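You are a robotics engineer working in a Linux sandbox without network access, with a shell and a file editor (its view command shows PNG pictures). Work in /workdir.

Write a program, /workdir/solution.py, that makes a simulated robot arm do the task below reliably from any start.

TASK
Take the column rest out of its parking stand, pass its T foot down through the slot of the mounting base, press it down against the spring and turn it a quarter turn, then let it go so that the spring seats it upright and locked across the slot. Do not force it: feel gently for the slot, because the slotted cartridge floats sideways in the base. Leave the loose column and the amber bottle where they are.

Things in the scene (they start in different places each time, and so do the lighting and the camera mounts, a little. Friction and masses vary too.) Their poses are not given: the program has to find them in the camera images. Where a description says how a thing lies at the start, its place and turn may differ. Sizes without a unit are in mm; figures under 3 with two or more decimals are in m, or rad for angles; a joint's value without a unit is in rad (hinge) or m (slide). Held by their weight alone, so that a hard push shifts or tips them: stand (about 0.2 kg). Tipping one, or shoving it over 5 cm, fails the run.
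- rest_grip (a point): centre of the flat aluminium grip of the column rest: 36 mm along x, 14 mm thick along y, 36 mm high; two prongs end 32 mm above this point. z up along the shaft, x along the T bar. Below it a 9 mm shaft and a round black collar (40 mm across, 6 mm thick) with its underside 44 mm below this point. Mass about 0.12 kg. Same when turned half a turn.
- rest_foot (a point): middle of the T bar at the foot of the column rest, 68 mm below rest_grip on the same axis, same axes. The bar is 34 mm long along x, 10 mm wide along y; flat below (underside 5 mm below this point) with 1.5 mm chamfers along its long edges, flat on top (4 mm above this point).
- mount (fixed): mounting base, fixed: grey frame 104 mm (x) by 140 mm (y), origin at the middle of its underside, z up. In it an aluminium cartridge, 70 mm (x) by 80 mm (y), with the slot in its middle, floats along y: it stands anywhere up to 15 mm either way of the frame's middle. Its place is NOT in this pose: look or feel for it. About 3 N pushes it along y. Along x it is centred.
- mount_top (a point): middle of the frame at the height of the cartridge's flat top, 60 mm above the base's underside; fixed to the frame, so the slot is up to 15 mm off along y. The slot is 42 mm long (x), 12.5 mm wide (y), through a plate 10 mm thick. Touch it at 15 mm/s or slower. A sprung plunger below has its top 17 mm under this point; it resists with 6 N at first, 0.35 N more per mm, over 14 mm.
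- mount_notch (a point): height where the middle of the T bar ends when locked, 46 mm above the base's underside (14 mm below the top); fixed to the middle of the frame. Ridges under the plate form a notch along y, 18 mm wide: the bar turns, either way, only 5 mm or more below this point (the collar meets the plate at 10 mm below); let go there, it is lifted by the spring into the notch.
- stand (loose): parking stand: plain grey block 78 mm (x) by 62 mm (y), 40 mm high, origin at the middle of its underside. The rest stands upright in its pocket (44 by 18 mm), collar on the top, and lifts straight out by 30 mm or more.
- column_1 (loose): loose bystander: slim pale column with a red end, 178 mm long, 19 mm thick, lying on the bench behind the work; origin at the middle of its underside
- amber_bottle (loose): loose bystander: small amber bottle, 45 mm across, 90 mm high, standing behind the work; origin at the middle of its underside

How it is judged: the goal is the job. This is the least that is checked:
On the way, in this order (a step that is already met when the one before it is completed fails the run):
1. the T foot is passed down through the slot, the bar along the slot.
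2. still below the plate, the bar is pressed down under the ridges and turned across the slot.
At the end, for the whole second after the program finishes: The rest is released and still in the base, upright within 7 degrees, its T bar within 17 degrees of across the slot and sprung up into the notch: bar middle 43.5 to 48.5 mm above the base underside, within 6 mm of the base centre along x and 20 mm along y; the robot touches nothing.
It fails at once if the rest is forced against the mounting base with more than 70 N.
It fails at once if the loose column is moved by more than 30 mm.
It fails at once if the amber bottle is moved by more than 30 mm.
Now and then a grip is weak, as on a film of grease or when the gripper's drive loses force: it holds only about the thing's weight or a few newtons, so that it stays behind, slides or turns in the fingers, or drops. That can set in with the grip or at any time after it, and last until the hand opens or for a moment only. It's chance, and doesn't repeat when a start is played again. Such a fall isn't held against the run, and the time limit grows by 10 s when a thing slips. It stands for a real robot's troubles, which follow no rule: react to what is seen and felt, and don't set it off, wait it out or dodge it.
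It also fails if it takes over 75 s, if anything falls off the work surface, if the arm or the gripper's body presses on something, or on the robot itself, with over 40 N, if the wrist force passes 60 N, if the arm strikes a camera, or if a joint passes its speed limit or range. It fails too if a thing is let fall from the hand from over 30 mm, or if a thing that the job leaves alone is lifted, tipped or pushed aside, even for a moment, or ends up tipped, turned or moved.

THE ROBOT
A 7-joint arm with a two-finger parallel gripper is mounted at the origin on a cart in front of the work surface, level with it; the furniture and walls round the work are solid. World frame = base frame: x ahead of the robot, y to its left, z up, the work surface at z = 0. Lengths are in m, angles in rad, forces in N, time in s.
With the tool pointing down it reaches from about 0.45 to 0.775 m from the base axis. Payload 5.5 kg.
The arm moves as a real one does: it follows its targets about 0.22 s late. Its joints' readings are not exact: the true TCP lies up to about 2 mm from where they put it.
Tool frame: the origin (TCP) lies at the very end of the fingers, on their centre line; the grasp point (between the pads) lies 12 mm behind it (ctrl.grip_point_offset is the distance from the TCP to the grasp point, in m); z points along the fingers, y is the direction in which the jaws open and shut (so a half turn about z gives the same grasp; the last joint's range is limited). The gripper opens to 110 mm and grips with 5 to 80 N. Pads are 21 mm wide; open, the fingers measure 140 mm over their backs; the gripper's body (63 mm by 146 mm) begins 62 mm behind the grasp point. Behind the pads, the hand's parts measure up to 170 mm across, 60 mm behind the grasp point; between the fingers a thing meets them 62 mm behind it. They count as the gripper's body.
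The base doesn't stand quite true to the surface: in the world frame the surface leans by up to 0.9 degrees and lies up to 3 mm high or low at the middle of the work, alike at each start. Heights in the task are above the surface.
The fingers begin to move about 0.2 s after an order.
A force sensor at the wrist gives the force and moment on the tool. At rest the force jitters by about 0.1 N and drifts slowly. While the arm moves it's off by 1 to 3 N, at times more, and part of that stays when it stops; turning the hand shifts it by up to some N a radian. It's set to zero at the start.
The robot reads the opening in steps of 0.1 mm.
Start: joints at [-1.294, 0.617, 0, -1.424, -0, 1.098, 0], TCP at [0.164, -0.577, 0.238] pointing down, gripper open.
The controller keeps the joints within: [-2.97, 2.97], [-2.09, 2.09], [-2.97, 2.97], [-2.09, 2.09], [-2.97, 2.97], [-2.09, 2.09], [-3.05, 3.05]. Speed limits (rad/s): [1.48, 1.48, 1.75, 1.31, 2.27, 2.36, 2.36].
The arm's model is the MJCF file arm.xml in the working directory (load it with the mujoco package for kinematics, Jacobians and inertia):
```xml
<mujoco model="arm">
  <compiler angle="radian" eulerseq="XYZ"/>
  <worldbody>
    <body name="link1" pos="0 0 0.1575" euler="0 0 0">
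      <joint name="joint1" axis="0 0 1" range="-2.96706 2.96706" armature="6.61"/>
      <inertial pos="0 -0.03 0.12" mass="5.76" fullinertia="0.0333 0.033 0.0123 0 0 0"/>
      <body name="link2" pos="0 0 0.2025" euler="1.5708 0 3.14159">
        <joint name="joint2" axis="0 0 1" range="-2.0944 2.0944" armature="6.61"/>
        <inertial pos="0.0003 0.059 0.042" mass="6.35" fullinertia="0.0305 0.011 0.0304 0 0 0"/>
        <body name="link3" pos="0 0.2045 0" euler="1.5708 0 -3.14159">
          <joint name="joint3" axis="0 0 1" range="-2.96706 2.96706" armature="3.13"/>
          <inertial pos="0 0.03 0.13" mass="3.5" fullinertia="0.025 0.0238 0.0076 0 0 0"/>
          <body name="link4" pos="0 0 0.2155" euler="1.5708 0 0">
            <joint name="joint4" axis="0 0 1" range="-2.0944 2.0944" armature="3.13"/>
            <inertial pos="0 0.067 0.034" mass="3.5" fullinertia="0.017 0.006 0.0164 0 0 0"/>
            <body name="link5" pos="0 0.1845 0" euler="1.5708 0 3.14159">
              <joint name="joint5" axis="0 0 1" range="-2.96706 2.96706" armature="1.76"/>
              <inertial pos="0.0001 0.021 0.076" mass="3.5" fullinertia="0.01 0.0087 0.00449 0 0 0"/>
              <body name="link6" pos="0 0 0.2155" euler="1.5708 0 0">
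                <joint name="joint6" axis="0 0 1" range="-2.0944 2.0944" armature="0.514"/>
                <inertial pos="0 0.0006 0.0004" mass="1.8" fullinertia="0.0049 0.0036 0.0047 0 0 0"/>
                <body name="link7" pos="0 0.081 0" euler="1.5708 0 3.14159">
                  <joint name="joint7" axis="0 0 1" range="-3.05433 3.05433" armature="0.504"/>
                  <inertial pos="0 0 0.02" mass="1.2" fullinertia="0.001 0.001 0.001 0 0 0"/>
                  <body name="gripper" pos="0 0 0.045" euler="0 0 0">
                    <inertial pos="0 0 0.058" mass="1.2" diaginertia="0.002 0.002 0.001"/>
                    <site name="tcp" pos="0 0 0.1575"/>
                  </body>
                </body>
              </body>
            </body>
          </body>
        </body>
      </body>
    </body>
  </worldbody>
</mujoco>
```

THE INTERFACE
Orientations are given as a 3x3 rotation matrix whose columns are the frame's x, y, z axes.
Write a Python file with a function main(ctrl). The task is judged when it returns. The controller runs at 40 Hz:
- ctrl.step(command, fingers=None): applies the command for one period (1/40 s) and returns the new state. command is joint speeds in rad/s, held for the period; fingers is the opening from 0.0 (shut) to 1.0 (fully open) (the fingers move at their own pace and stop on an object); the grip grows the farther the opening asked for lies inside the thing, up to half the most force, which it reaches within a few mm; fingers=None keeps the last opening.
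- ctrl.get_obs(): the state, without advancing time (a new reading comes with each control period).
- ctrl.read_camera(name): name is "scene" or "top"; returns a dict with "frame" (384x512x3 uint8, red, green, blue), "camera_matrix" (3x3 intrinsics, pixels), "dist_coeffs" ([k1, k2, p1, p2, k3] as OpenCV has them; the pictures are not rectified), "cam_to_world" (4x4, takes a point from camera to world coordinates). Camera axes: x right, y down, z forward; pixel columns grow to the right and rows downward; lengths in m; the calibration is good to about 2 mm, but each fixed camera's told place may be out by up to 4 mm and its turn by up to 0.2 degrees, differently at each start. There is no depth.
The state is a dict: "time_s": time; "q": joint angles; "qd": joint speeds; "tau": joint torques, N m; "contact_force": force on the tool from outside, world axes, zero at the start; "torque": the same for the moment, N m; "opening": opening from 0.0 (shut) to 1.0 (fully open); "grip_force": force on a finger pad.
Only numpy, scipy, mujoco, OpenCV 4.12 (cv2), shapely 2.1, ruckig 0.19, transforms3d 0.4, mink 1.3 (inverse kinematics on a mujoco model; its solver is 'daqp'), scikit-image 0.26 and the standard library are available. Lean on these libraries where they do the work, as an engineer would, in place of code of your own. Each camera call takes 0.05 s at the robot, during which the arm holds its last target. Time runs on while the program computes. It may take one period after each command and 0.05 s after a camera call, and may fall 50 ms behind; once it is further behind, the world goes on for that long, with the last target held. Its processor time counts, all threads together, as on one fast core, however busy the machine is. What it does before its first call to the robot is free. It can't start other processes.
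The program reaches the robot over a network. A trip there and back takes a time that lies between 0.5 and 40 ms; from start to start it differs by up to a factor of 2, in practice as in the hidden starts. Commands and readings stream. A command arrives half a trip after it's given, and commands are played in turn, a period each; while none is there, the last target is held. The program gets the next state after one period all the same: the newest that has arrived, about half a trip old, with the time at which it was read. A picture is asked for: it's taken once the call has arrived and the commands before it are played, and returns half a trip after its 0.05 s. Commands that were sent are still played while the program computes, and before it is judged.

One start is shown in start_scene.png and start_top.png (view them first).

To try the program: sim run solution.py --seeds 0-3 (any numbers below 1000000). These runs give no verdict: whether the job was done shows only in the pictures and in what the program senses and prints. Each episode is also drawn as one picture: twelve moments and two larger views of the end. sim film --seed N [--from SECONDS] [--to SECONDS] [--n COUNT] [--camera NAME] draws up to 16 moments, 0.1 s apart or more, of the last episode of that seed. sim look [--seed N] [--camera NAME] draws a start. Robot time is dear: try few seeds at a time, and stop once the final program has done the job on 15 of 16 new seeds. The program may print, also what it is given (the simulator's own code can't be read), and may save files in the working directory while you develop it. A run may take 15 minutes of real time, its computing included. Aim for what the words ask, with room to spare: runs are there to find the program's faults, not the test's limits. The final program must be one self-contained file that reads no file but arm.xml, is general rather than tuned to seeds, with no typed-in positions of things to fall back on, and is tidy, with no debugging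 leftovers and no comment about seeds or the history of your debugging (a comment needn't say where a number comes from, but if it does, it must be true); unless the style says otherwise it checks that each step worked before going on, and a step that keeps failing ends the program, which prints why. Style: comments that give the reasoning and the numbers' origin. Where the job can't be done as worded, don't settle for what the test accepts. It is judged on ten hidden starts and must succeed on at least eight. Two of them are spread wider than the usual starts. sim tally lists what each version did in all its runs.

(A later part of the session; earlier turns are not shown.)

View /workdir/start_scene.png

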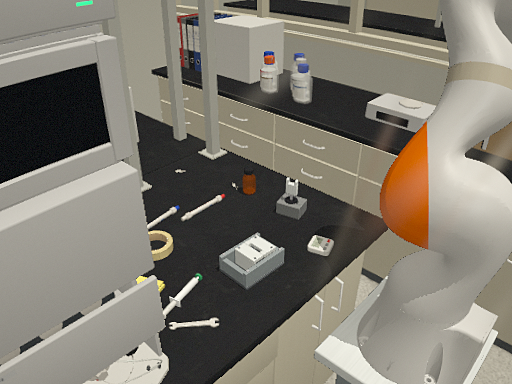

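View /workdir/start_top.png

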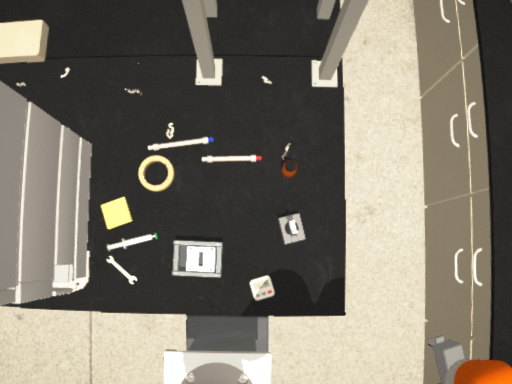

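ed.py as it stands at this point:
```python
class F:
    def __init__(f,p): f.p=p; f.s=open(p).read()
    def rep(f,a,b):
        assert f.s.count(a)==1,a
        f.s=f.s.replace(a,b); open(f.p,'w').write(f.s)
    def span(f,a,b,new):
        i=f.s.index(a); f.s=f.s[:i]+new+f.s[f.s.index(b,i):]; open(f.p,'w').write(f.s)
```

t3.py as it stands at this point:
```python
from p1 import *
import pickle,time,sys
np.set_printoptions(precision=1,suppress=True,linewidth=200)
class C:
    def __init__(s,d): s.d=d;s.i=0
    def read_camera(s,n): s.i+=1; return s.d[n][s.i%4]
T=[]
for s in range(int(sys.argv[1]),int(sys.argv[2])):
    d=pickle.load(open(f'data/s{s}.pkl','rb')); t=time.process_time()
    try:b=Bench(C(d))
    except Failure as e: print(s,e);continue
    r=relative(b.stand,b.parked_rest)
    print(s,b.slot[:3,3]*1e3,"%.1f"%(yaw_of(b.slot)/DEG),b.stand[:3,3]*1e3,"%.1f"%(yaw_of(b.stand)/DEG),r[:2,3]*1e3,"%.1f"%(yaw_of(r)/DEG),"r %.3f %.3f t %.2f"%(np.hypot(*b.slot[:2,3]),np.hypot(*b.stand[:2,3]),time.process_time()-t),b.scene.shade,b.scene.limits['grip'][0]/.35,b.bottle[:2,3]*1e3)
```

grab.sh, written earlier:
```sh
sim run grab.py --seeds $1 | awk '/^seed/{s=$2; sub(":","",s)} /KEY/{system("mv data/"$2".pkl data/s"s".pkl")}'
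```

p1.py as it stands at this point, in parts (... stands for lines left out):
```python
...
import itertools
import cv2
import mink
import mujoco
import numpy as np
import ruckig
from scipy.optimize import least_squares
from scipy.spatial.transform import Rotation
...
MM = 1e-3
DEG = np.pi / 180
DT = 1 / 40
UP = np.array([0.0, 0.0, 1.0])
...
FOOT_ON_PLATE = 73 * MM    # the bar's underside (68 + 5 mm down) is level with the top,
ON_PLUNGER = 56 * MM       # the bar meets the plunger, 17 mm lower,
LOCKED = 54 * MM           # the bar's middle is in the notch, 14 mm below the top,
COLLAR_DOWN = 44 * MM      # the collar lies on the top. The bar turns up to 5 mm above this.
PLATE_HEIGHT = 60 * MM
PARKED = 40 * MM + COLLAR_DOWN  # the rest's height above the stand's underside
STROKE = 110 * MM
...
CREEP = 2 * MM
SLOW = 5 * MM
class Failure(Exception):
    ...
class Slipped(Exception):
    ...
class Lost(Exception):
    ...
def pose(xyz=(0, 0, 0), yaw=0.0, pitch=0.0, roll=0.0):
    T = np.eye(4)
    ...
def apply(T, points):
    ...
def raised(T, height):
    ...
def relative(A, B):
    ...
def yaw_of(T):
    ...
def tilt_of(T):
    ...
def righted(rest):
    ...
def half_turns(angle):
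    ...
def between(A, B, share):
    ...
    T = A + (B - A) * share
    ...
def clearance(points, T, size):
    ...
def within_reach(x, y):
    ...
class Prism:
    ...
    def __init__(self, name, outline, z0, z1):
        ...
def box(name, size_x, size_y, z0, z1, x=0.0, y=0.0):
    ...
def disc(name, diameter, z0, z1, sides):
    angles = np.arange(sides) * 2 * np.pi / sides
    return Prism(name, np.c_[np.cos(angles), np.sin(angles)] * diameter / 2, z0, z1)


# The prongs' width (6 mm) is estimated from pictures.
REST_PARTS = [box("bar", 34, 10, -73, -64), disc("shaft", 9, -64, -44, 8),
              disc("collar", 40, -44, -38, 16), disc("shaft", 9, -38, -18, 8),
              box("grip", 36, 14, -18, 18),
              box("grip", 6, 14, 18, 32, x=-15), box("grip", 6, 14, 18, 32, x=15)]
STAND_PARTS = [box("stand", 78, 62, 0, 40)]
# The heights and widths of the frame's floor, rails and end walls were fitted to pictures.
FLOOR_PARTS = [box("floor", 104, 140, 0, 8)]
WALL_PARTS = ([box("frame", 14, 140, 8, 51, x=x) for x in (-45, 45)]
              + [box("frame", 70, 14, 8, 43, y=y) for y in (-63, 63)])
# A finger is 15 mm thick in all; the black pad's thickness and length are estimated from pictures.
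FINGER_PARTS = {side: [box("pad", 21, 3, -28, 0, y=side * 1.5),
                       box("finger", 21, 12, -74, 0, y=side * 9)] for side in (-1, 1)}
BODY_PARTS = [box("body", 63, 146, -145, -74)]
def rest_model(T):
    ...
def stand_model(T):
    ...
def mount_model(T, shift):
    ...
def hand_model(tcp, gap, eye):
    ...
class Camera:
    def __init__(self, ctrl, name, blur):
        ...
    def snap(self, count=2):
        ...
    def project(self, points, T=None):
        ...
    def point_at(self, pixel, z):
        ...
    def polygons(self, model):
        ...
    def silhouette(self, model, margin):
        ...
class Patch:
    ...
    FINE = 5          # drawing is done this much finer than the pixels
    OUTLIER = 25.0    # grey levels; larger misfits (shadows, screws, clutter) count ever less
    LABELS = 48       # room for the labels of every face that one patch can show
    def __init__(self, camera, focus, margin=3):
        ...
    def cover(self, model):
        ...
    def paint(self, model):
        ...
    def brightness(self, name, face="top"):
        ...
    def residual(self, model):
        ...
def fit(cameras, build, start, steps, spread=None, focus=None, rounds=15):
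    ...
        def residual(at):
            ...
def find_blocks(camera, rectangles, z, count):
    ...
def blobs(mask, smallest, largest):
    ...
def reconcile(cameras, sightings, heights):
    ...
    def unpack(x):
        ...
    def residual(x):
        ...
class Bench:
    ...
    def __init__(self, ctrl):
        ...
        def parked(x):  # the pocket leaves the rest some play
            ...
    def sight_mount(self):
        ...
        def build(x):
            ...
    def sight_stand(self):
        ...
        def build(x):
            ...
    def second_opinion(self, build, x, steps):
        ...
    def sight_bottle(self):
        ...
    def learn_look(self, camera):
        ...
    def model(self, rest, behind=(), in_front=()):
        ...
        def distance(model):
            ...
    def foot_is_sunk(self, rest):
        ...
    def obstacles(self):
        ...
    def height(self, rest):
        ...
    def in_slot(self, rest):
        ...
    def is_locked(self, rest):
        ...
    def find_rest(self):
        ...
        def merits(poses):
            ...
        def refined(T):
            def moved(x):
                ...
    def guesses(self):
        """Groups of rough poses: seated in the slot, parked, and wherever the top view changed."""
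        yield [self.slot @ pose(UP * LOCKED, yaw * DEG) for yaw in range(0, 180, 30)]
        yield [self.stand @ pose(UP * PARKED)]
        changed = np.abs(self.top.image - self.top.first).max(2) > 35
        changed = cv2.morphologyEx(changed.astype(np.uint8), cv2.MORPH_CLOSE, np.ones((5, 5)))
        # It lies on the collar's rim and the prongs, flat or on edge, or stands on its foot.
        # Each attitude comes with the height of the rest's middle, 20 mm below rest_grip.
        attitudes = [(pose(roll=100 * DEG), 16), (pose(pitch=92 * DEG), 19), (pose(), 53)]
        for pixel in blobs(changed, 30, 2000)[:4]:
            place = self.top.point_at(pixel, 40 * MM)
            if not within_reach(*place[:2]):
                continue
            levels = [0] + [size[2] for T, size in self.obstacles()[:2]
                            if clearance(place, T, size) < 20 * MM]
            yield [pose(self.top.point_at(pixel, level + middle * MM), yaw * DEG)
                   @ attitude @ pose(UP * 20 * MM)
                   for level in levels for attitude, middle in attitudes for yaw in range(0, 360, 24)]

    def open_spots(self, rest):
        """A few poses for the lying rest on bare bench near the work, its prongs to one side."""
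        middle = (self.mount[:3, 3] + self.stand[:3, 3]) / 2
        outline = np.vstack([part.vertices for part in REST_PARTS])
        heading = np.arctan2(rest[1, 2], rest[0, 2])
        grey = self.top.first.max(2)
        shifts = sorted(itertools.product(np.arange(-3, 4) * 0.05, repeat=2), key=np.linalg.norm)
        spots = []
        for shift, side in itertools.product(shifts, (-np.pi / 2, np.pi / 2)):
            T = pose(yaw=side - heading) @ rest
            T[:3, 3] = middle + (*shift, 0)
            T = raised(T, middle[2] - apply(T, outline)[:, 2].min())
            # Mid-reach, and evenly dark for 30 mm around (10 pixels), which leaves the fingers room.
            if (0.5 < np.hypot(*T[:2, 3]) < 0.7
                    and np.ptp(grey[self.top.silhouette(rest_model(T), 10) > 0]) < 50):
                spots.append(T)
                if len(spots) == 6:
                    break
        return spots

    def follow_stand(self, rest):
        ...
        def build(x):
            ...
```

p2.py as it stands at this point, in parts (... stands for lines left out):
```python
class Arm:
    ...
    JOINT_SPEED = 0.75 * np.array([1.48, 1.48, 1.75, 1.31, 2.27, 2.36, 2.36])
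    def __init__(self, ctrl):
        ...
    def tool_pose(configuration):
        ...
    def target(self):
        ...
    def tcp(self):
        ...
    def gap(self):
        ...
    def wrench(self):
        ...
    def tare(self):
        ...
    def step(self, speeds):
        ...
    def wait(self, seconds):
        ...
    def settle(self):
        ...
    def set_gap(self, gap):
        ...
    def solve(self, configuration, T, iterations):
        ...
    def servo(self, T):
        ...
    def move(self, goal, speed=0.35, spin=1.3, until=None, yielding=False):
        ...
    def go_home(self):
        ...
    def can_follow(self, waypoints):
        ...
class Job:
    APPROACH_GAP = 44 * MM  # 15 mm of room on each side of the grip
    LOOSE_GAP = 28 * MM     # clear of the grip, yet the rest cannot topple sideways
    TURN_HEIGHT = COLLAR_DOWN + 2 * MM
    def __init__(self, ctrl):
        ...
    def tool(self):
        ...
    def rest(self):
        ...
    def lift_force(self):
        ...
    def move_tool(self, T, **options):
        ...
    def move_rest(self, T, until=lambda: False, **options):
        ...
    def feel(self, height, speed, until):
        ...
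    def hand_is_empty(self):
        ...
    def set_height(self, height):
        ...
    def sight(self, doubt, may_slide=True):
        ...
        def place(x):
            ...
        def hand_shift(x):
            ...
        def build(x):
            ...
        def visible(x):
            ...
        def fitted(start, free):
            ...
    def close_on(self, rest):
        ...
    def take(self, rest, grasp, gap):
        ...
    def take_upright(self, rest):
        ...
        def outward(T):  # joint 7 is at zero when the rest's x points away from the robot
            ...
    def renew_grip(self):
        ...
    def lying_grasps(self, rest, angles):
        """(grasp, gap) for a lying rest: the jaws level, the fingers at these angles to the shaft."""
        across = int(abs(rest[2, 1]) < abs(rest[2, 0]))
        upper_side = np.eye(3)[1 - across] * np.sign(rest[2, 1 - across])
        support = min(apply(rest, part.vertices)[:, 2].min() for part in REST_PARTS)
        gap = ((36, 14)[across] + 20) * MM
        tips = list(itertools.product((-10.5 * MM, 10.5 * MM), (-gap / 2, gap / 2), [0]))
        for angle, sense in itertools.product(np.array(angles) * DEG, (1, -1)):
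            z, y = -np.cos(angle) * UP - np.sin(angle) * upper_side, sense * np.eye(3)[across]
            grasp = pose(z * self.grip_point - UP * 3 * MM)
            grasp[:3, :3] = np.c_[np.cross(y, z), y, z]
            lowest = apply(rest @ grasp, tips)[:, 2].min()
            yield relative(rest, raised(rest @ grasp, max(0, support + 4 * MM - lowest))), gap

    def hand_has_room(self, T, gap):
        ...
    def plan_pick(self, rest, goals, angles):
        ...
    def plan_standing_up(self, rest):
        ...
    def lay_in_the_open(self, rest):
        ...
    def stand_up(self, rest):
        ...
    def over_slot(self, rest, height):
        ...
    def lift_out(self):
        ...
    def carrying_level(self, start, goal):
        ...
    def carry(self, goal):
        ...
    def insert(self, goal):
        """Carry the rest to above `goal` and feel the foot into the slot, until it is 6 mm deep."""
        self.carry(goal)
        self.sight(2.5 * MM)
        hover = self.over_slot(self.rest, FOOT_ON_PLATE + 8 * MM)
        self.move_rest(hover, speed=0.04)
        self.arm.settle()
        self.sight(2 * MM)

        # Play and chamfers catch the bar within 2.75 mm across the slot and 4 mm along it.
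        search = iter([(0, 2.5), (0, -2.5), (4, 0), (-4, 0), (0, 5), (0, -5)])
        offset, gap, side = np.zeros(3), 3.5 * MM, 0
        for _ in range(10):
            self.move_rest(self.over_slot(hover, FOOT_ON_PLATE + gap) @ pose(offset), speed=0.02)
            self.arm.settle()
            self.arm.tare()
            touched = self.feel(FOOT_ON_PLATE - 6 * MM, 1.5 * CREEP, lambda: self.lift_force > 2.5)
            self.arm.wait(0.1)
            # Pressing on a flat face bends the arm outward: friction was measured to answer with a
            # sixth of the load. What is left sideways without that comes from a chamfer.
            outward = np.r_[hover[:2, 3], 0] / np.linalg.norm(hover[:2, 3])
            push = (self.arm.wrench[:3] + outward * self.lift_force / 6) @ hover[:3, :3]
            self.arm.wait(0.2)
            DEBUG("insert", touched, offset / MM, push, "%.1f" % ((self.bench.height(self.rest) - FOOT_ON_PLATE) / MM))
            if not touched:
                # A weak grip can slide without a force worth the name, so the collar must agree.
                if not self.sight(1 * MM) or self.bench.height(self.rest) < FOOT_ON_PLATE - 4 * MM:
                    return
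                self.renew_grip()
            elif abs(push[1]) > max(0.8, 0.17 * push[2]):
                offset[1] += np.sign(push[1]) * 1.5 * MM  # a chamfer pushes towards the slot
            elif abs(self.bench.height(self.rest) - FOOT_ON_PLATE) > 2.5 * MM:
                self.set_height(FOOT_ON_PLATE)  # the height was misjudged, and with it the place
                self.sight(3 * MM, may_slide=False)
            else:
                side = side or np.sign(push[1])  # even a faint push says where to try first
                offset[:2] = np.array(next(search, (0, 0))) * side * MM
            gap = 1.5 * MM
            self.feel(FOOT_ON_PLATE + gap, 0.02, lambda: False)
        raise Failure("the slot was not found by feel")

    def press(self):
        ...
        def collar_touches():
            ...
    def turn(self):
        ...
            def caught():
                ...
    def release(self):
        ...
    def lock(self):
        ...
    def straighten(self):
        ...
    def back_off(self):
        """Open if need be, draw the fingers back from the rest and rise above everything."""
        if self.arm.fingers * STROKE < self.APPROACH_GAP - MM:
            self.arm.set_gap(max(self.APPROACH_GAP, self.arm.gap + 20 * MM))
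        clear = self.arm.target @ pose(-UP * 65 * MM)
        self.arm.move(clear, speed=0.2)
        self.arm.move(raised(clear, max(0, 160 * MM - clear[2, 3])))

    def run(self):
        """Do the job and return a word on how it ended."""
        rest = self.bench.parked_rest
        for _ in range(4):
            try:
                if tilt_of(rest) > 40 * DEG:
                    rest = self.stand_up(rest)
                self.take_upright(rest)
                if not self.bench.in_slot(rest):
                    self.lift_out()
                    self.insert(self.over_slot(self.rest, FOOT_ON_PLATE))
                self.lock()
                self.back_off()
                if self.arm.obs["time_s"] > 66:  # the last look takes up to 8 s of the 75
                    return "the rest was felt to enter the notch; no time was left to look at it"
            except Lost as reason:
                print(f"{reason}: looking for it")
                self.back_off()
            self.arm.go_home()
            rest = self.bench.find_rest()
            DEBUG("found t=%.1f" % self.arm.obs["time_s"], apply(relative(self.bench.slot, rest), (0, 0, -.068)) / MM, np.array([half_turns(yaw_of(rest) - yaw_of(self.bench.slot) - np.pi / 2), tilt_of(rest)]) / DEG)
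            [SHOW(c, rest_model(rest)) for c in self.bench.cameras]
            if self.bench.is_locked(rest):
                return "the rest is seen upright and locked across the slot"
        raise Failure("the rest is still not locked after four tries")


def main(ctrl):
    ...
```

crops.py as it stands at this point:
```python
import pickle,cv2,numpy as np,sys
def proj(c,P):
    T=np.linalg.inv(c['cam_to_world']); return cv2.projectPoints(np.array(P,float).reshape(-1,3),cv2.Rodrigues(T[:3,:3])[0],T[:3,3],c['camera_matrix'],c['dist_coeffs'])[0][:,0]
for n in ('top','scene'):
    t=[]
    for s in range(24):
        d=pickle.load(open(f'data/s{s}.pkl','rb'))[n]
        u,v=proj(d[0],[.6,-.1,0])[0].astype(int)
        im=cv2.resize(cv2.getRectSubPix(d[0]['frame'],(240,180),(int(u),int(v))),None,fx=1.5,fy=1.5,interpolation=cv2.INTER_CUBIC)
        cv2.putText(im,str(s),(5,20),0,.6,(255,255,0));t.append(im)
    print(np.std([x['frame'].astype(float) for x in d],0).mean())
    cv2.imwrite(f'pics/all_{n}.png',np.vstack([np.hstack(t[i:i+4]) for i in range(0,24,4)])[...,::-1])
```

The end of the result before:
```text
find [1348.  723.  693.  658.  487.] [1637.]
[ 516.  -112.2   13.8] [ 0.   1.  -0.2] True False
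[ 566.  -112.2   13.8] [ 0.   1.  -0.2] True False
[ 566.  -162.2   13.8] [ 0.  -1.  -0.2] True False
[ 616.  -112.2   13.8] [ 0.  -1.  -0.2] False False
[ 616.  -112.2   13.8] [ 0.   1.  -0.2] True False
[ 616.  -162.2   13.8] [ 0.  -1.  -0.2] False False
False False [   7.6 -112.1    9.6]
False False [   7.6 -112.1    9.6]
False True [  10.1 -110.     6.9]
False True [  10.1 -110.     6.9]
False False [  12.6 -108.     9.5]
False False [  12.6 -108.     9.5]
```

```bash
cd /workdir; python - <<'E'
from ed import F
f=F('p1.py')
f.rep("        heading = np.arctan2(rest[1, 2], rest[0, 2])\n","""        # It may be leaning on something now; it is laid as it lies freely, the same side up.
        attitude = max((T @ pose(yaw=turn) for T in (FLAT, ON_EDGE) for turn in (0, np.pi)),
                       key=lambda T: T[2, :3] @ rest[2, :3])
        heading = np.arctan2(attitude[1, 2], attitude[0, 2])
""")
f.rep("pose(yaw=side - heading) @ rest","pose(yaw=side - heading) @ attitude")
f.rep("        # It lies on the collar's rim and the prongs, flat or on edge, or stands on its foot.\n","")
f.rep("[(pose(roll=100 * DEG), 16), (pose(pitch=92 * DEG), 19), (pose(), 53)]","[(FLAT, 16), (ON_EDGE, 19), (pose(), 53)]")
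f.rep("STAND_PARTS = [","""# A fallen rest lies on the collar's rim and the prongs, which dip by 13 or 2 mm over 73 mm.
FLAT, ON_EDGE = pose(roll=100 * DEG), pose(pitch=92 * DEG)
STAND_PARTS = [""")
f=F('p2.py')
f.span("        gap = ((36, 14)","            z, y = -np.cos",'''        for room, angle, sense in itertools.product((20, 12), np.array(angles) * DEG, (1, -1)):
            gap = ((36, 14)[across] + room) * MM
            tips = list(itertools.product((-10.5 * MM, 10.5 * MM), (-gap / 2, gap / 2), [0]))
''')
f.rep("offset, gap, side = np.zeros(3), 3.5 * MM, 0\n","""offset, gap, side = np.zeros(3), 8 * MM, 0

        def touches():
            return self.lift_force > 2.5  # well above the sensor's jitter at these speeds

""")
f.rep("            touched = self.feel(FOOT_ON_PLATE - 6 * MM, 1.5 * CREEP, lambda: self.lift_force > 2.5)\n","""            touched = (self.feel(FOOT_ON_PLATE + min(gap, 3 * MM), SLOW, touches)
                       or self.feel(FOOT_ON_PLATE - 6 * MM, 1.5 * CREEP, touches))
""")
f.rep("            gap = 1.5 * MM\n","            gap = max(0, self.bench.height(self.rest) - FOOT_ON_PLATE) + 2 * MM\n")
f.rep('''locked across the slot"
''','''locked across the slot"
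            if self.arm.obs["time_s"] > 60:
                raise Failure("the rest does not look locked, and there is no time for another try")
''')
f.rep("if self.arm.fingers * STROKE < self.APPROACH_GAP - MM:","if self.arm.fingers == 0:")
E
sh grab.sh 24-79; OPENBLAS_NUM_THREADS=1 python t3.py 24 80
sed -i 's/for s in range(24)/for s in range(24,80)/; s/fx=1.5,fy=1.5/fx=1,fy=1/; s/(240,180)/(240,220)/; s/t\[i:i+4\]) for i in range(0,24,4)/t[i:i+8]) for i in range(0,56,8)/' crops.py; python crops.py
```

View /workdir/pics/all_top.png

```text
24 [472.3  -1.8  59.9] 11.9 [ 554.7 -144.2    0.2] 4.8 [0.  0.4] 2.7 r 0.472 0.573 t 0.77 119.993996 239.98799 [ 643.7 -182.5]
25 [513.1 -14.4  59.6] 3.6 [ 493.8 -166.5   -0.6] -42.2 [-1.8  0.1] -2.3 r 0.513 0.521 t 0.89 114.520226 229.04045 [ 644.6 -241.6]
26 [ 472.  -113.8   59.8] 23.6 [ 528.2 -290.3   -1.3] -1.2 [-0.3  0.1] 0.9 r 0.486 0.603 t 0.66 114.48611 228.97221 [ 664.  -194.5]
27 [605.7 -69.6  59.3] 1.5 [ 493.9 -221.9   -1.3] -28.3 [ 0.3 -0.1] 1.7 r 0.610 0.541 t 0.70 115.05936 230.11871 [ 671.4 -200.3]
28 [638.9 -33.1  59.7] -15.2 [ 537.1 -206.    -1.2] -5.6 [-0.5 -0.5] -0.2 r 0.640 0.575 t 0.78 118.75064 237.5013 [ 641.6 -191.4]
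29 [469.7  67.9  60.8] -1.9 [ 564.4 -241.3    0.7] -19.9 [-0.3  0.3] 1.4 r 0.475 0.614 t 0.75 113.54532 227.09064 [ 670.6 -185.8]
30 [447.3   3.2  59.8] 16.9 [ 471.  -320.    -0.1] -27.8 [-0.8 -0.3] 3.2 r 0.447 0.569 t 0.86 115.00888 230.01778 [ 654.9 -162.2]
31 [575.2  17.1  60.4] 10.0 [ 502.2 -227.8   -0.4] 51.0 [-0.7  1.5] -0.5 r 0.575 0.551 t 0.87 112.98881 225.97762 [ 670.1 -215.8]
32 [567.  -23.7  60.4] 0.6 [ 463.7 -292.8    0.1] -6.6 [-0.2 -0. ] 0.2 r 0.568 0.548 t 0.65 120.776405 241.55281 [ 637.1 -179.4]
33 [565.6 -32.4  60.6] -2.6 [ 460.2 -293.5   -0.8] -39.5 [-1.3 -0.8] -2.2 r 0.567 0.546 t 0.72 115.538635 231.07727 [ 644.1 -185.7]
34 [473.3 -54.   59.8] 20.0 [ 581.9 -325.1   -0.2] 9.8 [0.8 1.1] 1.6 r 0.476 0.667 t 0.94 122.49689 244.99377 [ 623.6 -208.2]
35 [521.   15.6  61. ] 37.2 [ 472.3 -247.4    0.5] 6.7 [1.7 0.4] 2.7 r 0.521 0.533 t 0.82 110.02451 220.04903 [ 675.6 -225.9]
36 [535.4 -48.   60.1] 6.0 [ 442.9 -274.    -0.7] -26.0 [-2.1 -0.6] 0.5 r 0.538 0.521 t 0.76 114.98538 229.97078 [ 629.1 -181.9]
37 [608.3 -56.8  60.4] 23.0 [ 378.4 -231.7   -0.7] -54.3 [-0.8  0.6] -1.7 r 0.611 0.444 t 0.74 112.39019 224.78038 [ 665.7 -256.4]
38 [462.2 -64.7  60.4] 19.2 [ 473.8 -201.6   -0. ] 6.4 [-0.1 -2.2] 0.8 r 0.467 0.515 t 0.82 114.65003 229.30006 [ 648. -244.]
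39 [468.2 -42.4  59.5] 0.3 [ 603.5 -236.9    1.1] 39.0 [0.1 0. ] 0.3 r 0.470 0.648 t 0.63 114.660515 229.32103 [ 698.8 -169.1]
40 [548.9 -11.8  59.8] -13.9 [ 523.8 -290.1   -0.6] -6.8 [ 0.2 -1.1] 1.6 r 0.549 0.599 t 0.87 118.57377 237.14755 [ 684.9 -201.9]
41 [444.3  70.7  61.2] 30.4 [ 416.5 -334.2   -0.5] -4.4 [0.3 0.6] -1.4 r 0.450 0.534 t 1.36 116.836464 233.67293 [ 658.6 -159.1]
42 [450.7  45.9  59.8] 22.8 [ 475.8 -230.7    0.2] -50.3 [-1.4 -1.8] -0.2 r 0.453 0.529 t 0.91 115.38513 230.77026 [ 643.2 -208.3]
43 [ 531.5 -147.    60.8] 30.9 [ 360.3 -311.2   -1.8] -9.0 [1.2 1.3] -4.1 r 0.551 0.476 t 0.89 118.89359 237.7872 [ 699.2 -196.1]
44 [518.2  46.4  60.4] 38.4 [ 492.6 -184.5   -0.3] 11.0 [-0.6  1.7] 1.1 r 0.520 0.526 t 0.83 114.91361 229.82722 [ 709.7 -198.3]
45 [436.4  70.4  58.3] 29.2 [ 512.4 -248.1   -0.3] -26.3 [-0.5 -1. ] 1.6 r 0.442 0.569 t 0.92 106.98218 213.96434 [ 698.  -160.3]
46 [434.7  18.6  59.1] 18.5 [ 452.7 -239.7   -1.5] 9.0 [1.2 0.4] -1.1 r 0.435 0.512 t 0.81 120.692635 241.38527 [ 646.8 -190.8]
47 [474.4  37.5  59.8] -11.2 [ 592.9 -185.1    0.5] 25.1 [-1.1  0.3] -0.5 r 0.476 0.621 t 0.89 117.499 234.998 [ 720.6 -143.7]
48 [432.8  -9.   59.7] 22.5 [ 586.6 -152.5   -0.1] 12.7 [-2.1 -1.6] -1.1 r 0.433 0.606 t 0.87 117.73831 235.47662 [ 712.7 -159.5]
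49 [571.6 -29.9  59.5] 18.3 [ 471.  -127.6   -0.7] 19.2 [-1.3  1.3] -2.4 r 0.572 0.488 t 0.73 121.37122 242.74245 [ 651.8 -150.8]
50 [597.8  52.6  60.7] 38.7 [ 450.6 -321.6   -0.7] -18.6 [-0.6  0. ] -1.3 r 0.600 0.554 t 0.92 105.61269 211.22539 [ 662.3 -217.7]
51 [536.  -40.1  60. ] -4.4 [ 433.9 -311.2   -0.7] -31.7 [0.5 1.3] -1.7 r 0.537 0.534 t 0.85 110.79773 221.59546 [ 689.6 -214.8]
52 [533.1 -27.7  59.3] -16.7 [ 470.4 -203.5   -0.4] -26.1 [2.  0.9] -5.2 r 0.534 0.513 t 0.77 102.13566 204.27132 [ 655.9 -175.8]
53 [578.    7.6  59.5] 36.5 [ 590.9 -211.2   -0.7] 54.9 [ 0.6 -0.7] -0.6 r 0.578 0.628 t 0.80 124.519135 249.03827 [ 704.  -255.4]
54 [462.6  40.6  59.6] 16.0 [ 525.4 -129.5   -0.2] 61.9 [ 0.7 -0.2] -1.3 r 0.464 0.541 t 0.93 114.16294 228.32588 [ 664.  -248.6]
55 [521.7  22.5  59.8] -4.2 [ 544.2 -206.6    0.5] -42.2 [-1.6 -0.9] -3.5 r 0.522 0.582 t 0.91 111.102135 222.20427 [ 690.7 -168.3]
56 [608.9  28.7  60.1] 24.3 [ 528.1 -265.5   -0.6] 18.6 [-2.1 -1.6] 2.5 r 0.610 0.591 t 0.83 114.921875 229.84375 [ 649.8 -210. ]
57 [444.4  46.5  59.1] 2.2 [ 507.  -327.5   -0.2] 0.2 [-0.9 -1.3] 2.0 r 0.447 0.604 t 1.00 116.18536 232.37071 [ 617.2 -186.1]
58 [411.   72.9  60.1] -5.2 [ 352.6 -306.4   -0.9] -14.1 [1.3 0.2] 1.7 r 0.417 0.467 t 0.91 113.491455 226.98291 [ 712.7 -174.6]
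59 [624.1 -61.9  59.8] 4.2 [ 570.2 -211.5   -0.5] -0.7 [ 0.6 -0.1] -3.2 r 0.627 0.608 t 0.73 109.64984 219.2997 [ 682.4 -235.9]
60 [482.5  57.4  59.2] 39.6 [605.6 -77.9  -0. ] 26.8 [-2.1 -0.6] -0.2 r 0.486 0.611 t 0.90 110.85367 221.70734 [ 664.8 -203.3]
61 [598.4 -11.8  59.7] 23.3 [ 646.9 -189.6   -0. ] -9.4 [0.2 0.1] -1.4 r 0.599 0.674 t 0.71 109.98346 219.96692 [ 706.8 -269.4]
62 [535.6 -48.   60.2] -1.1 [ 555.8 -222.4    0.5] 22.7 [-0.5  0. ] -1.8 r 0.538 0.599 t 0.77 119.488716 238.97743 [ 668.  -152.3]
63 [545.2  59.3  60.8] 11.8 [ 461.8 -204.5   -0.7] 16.8 [1.1 0.4] -1.8 r 0.548 0.505 t 0.86 114.72773 229.45546 [ 642.7 -197.1]
64 [435.7  40.7  58.7] 1.0 [ 542.9 -251.6   -0.2] -7.9 [-2.3 -0.1] 1.5 r 0.438 0.598 t 0.80 113.93478 227.86955 [ 721.9 -196.1]
65 [564.9 -55.   59.6] -4.2 [ 494.5 -217.8   -0.5] -40.7 [-2.2 -0.2] 1.8 r 0.568 0.540 t 0.77 116.68639 233.37279 [ 709.5 -170.2]
66 [475.1  30.5  60. ] 18.5 [ 635.9 -267.6   -0.4] 15.9 [1.6 0.5] -0.1 r 0.476 0.690 t 0.88 119.41846 238.83691 [ 689.9 -177.9]
67 [463.   12.1  59.1] -0.5 [ 507.1 -320.8   -0.7] -14.8 [ 0.6 -2.6] 1.7 r 0.463 0.600 t 0.98 104.06776 208.13551 [ 685.4 -248.9]
68 [564.6  -4.4  60. ] 18.7 [ 538.4 -216.9    0.2] 29.8 [-2.1 -1.6] 2.4 r 0.565 0.580 t 0.74 115.80886 231.61772 [ 680.9 -195.1]
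69 [513.1  30.6  60. ] 24.7 [ 480.1 -256.3   -0.5] -46.6 [0.7 1.1] 3.5 r 0.514 0.544 t 0.86 112.0283 224.0566 [ 704.8 -215.1]
70 [510.7   2.5  60.2] 37.9 [ 515.9 -243.7   -0.2] 15.9 [-0.8 -3.4] -2.5 r 0.511 0.571 t 0.88 109.48168 218.96336 [ 646.4 -187.3]
71 [585.3  17.4  61.5] 19.1 [ 459.9 -292.8   -0.6] 15.1 [-2.  1.] -1.2 r 0.586 0.545 t 0.91 115.22925 230.45848 [ 703.9 -209.5]
72 [489.1 -58.1  59. ] -10.7 [ 474.9 -247.2   -1.3] 6.1 [2.9 0.9] -0.9 r 0.492 0.535 t 0.72 108.3841 216.76822 [ 640.2 -221.3]
73 [ 595.2 -117.7   60.6] 39.3 [ 546.2 -310.7   -1.1] 14.3 [-0.7 -1.3] 0.7 r 0.607 0.628 t 0.87 105.90103 211.80206 [ 693.3 -184.5]
74 [536.2 -17.   59.5] 21.1 [ 609.1 -221.2    0.1] 47.8 [ 1.9 -0.1] -0.1 r 0.537 0.648 t 0.75 111.49876 222.99751 [ 723.8 -230.4]
75 [525.8  51.9  60.8] 22.4 [446.8 -81.3   0.1] 54.5 [-2.2 -0.2] -3.9 r 0.528 0.454 t 0.70 109.4168 218.8336 [ 688.1 -193.1]
76 [583.1  24.7  60.4] 24.4 [ 403.8 -249.    -0.5] -25.9 [-0.9 -1.4] -1.7 r 0.584 0.474 t 0.78 111.83663 223.67328 [ 673.6 -186.2]
77 [604.1 -33.3  60.2] 1.8 [ 551.4 -315.4   -0.8] -19.8 [0.8 1.4] -0.5 r 0.605 0.635 t 0.74 115.83462 231.66924 [ 651.7 -147.9]
78 [609.3 -45.1  59.7] 30.7 [ 502.6 -176.    -0.9] 10.2 [0.8 1.8] -0.6 r 0.611 0.533 t 0.74 117.340004 234.68001 [ 680.8 -223. ]
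79 [639.8 -22.8  61.1] -15.3 [ 459.9 -140.9   -0.2] -4.7 [ 0.3 -0.3] -3.5 r 0.640 0.481 t 0.81 114.08462 228.16924 [ 701.  -246.8]
0.7511051196894045
1.3133654701108841
```

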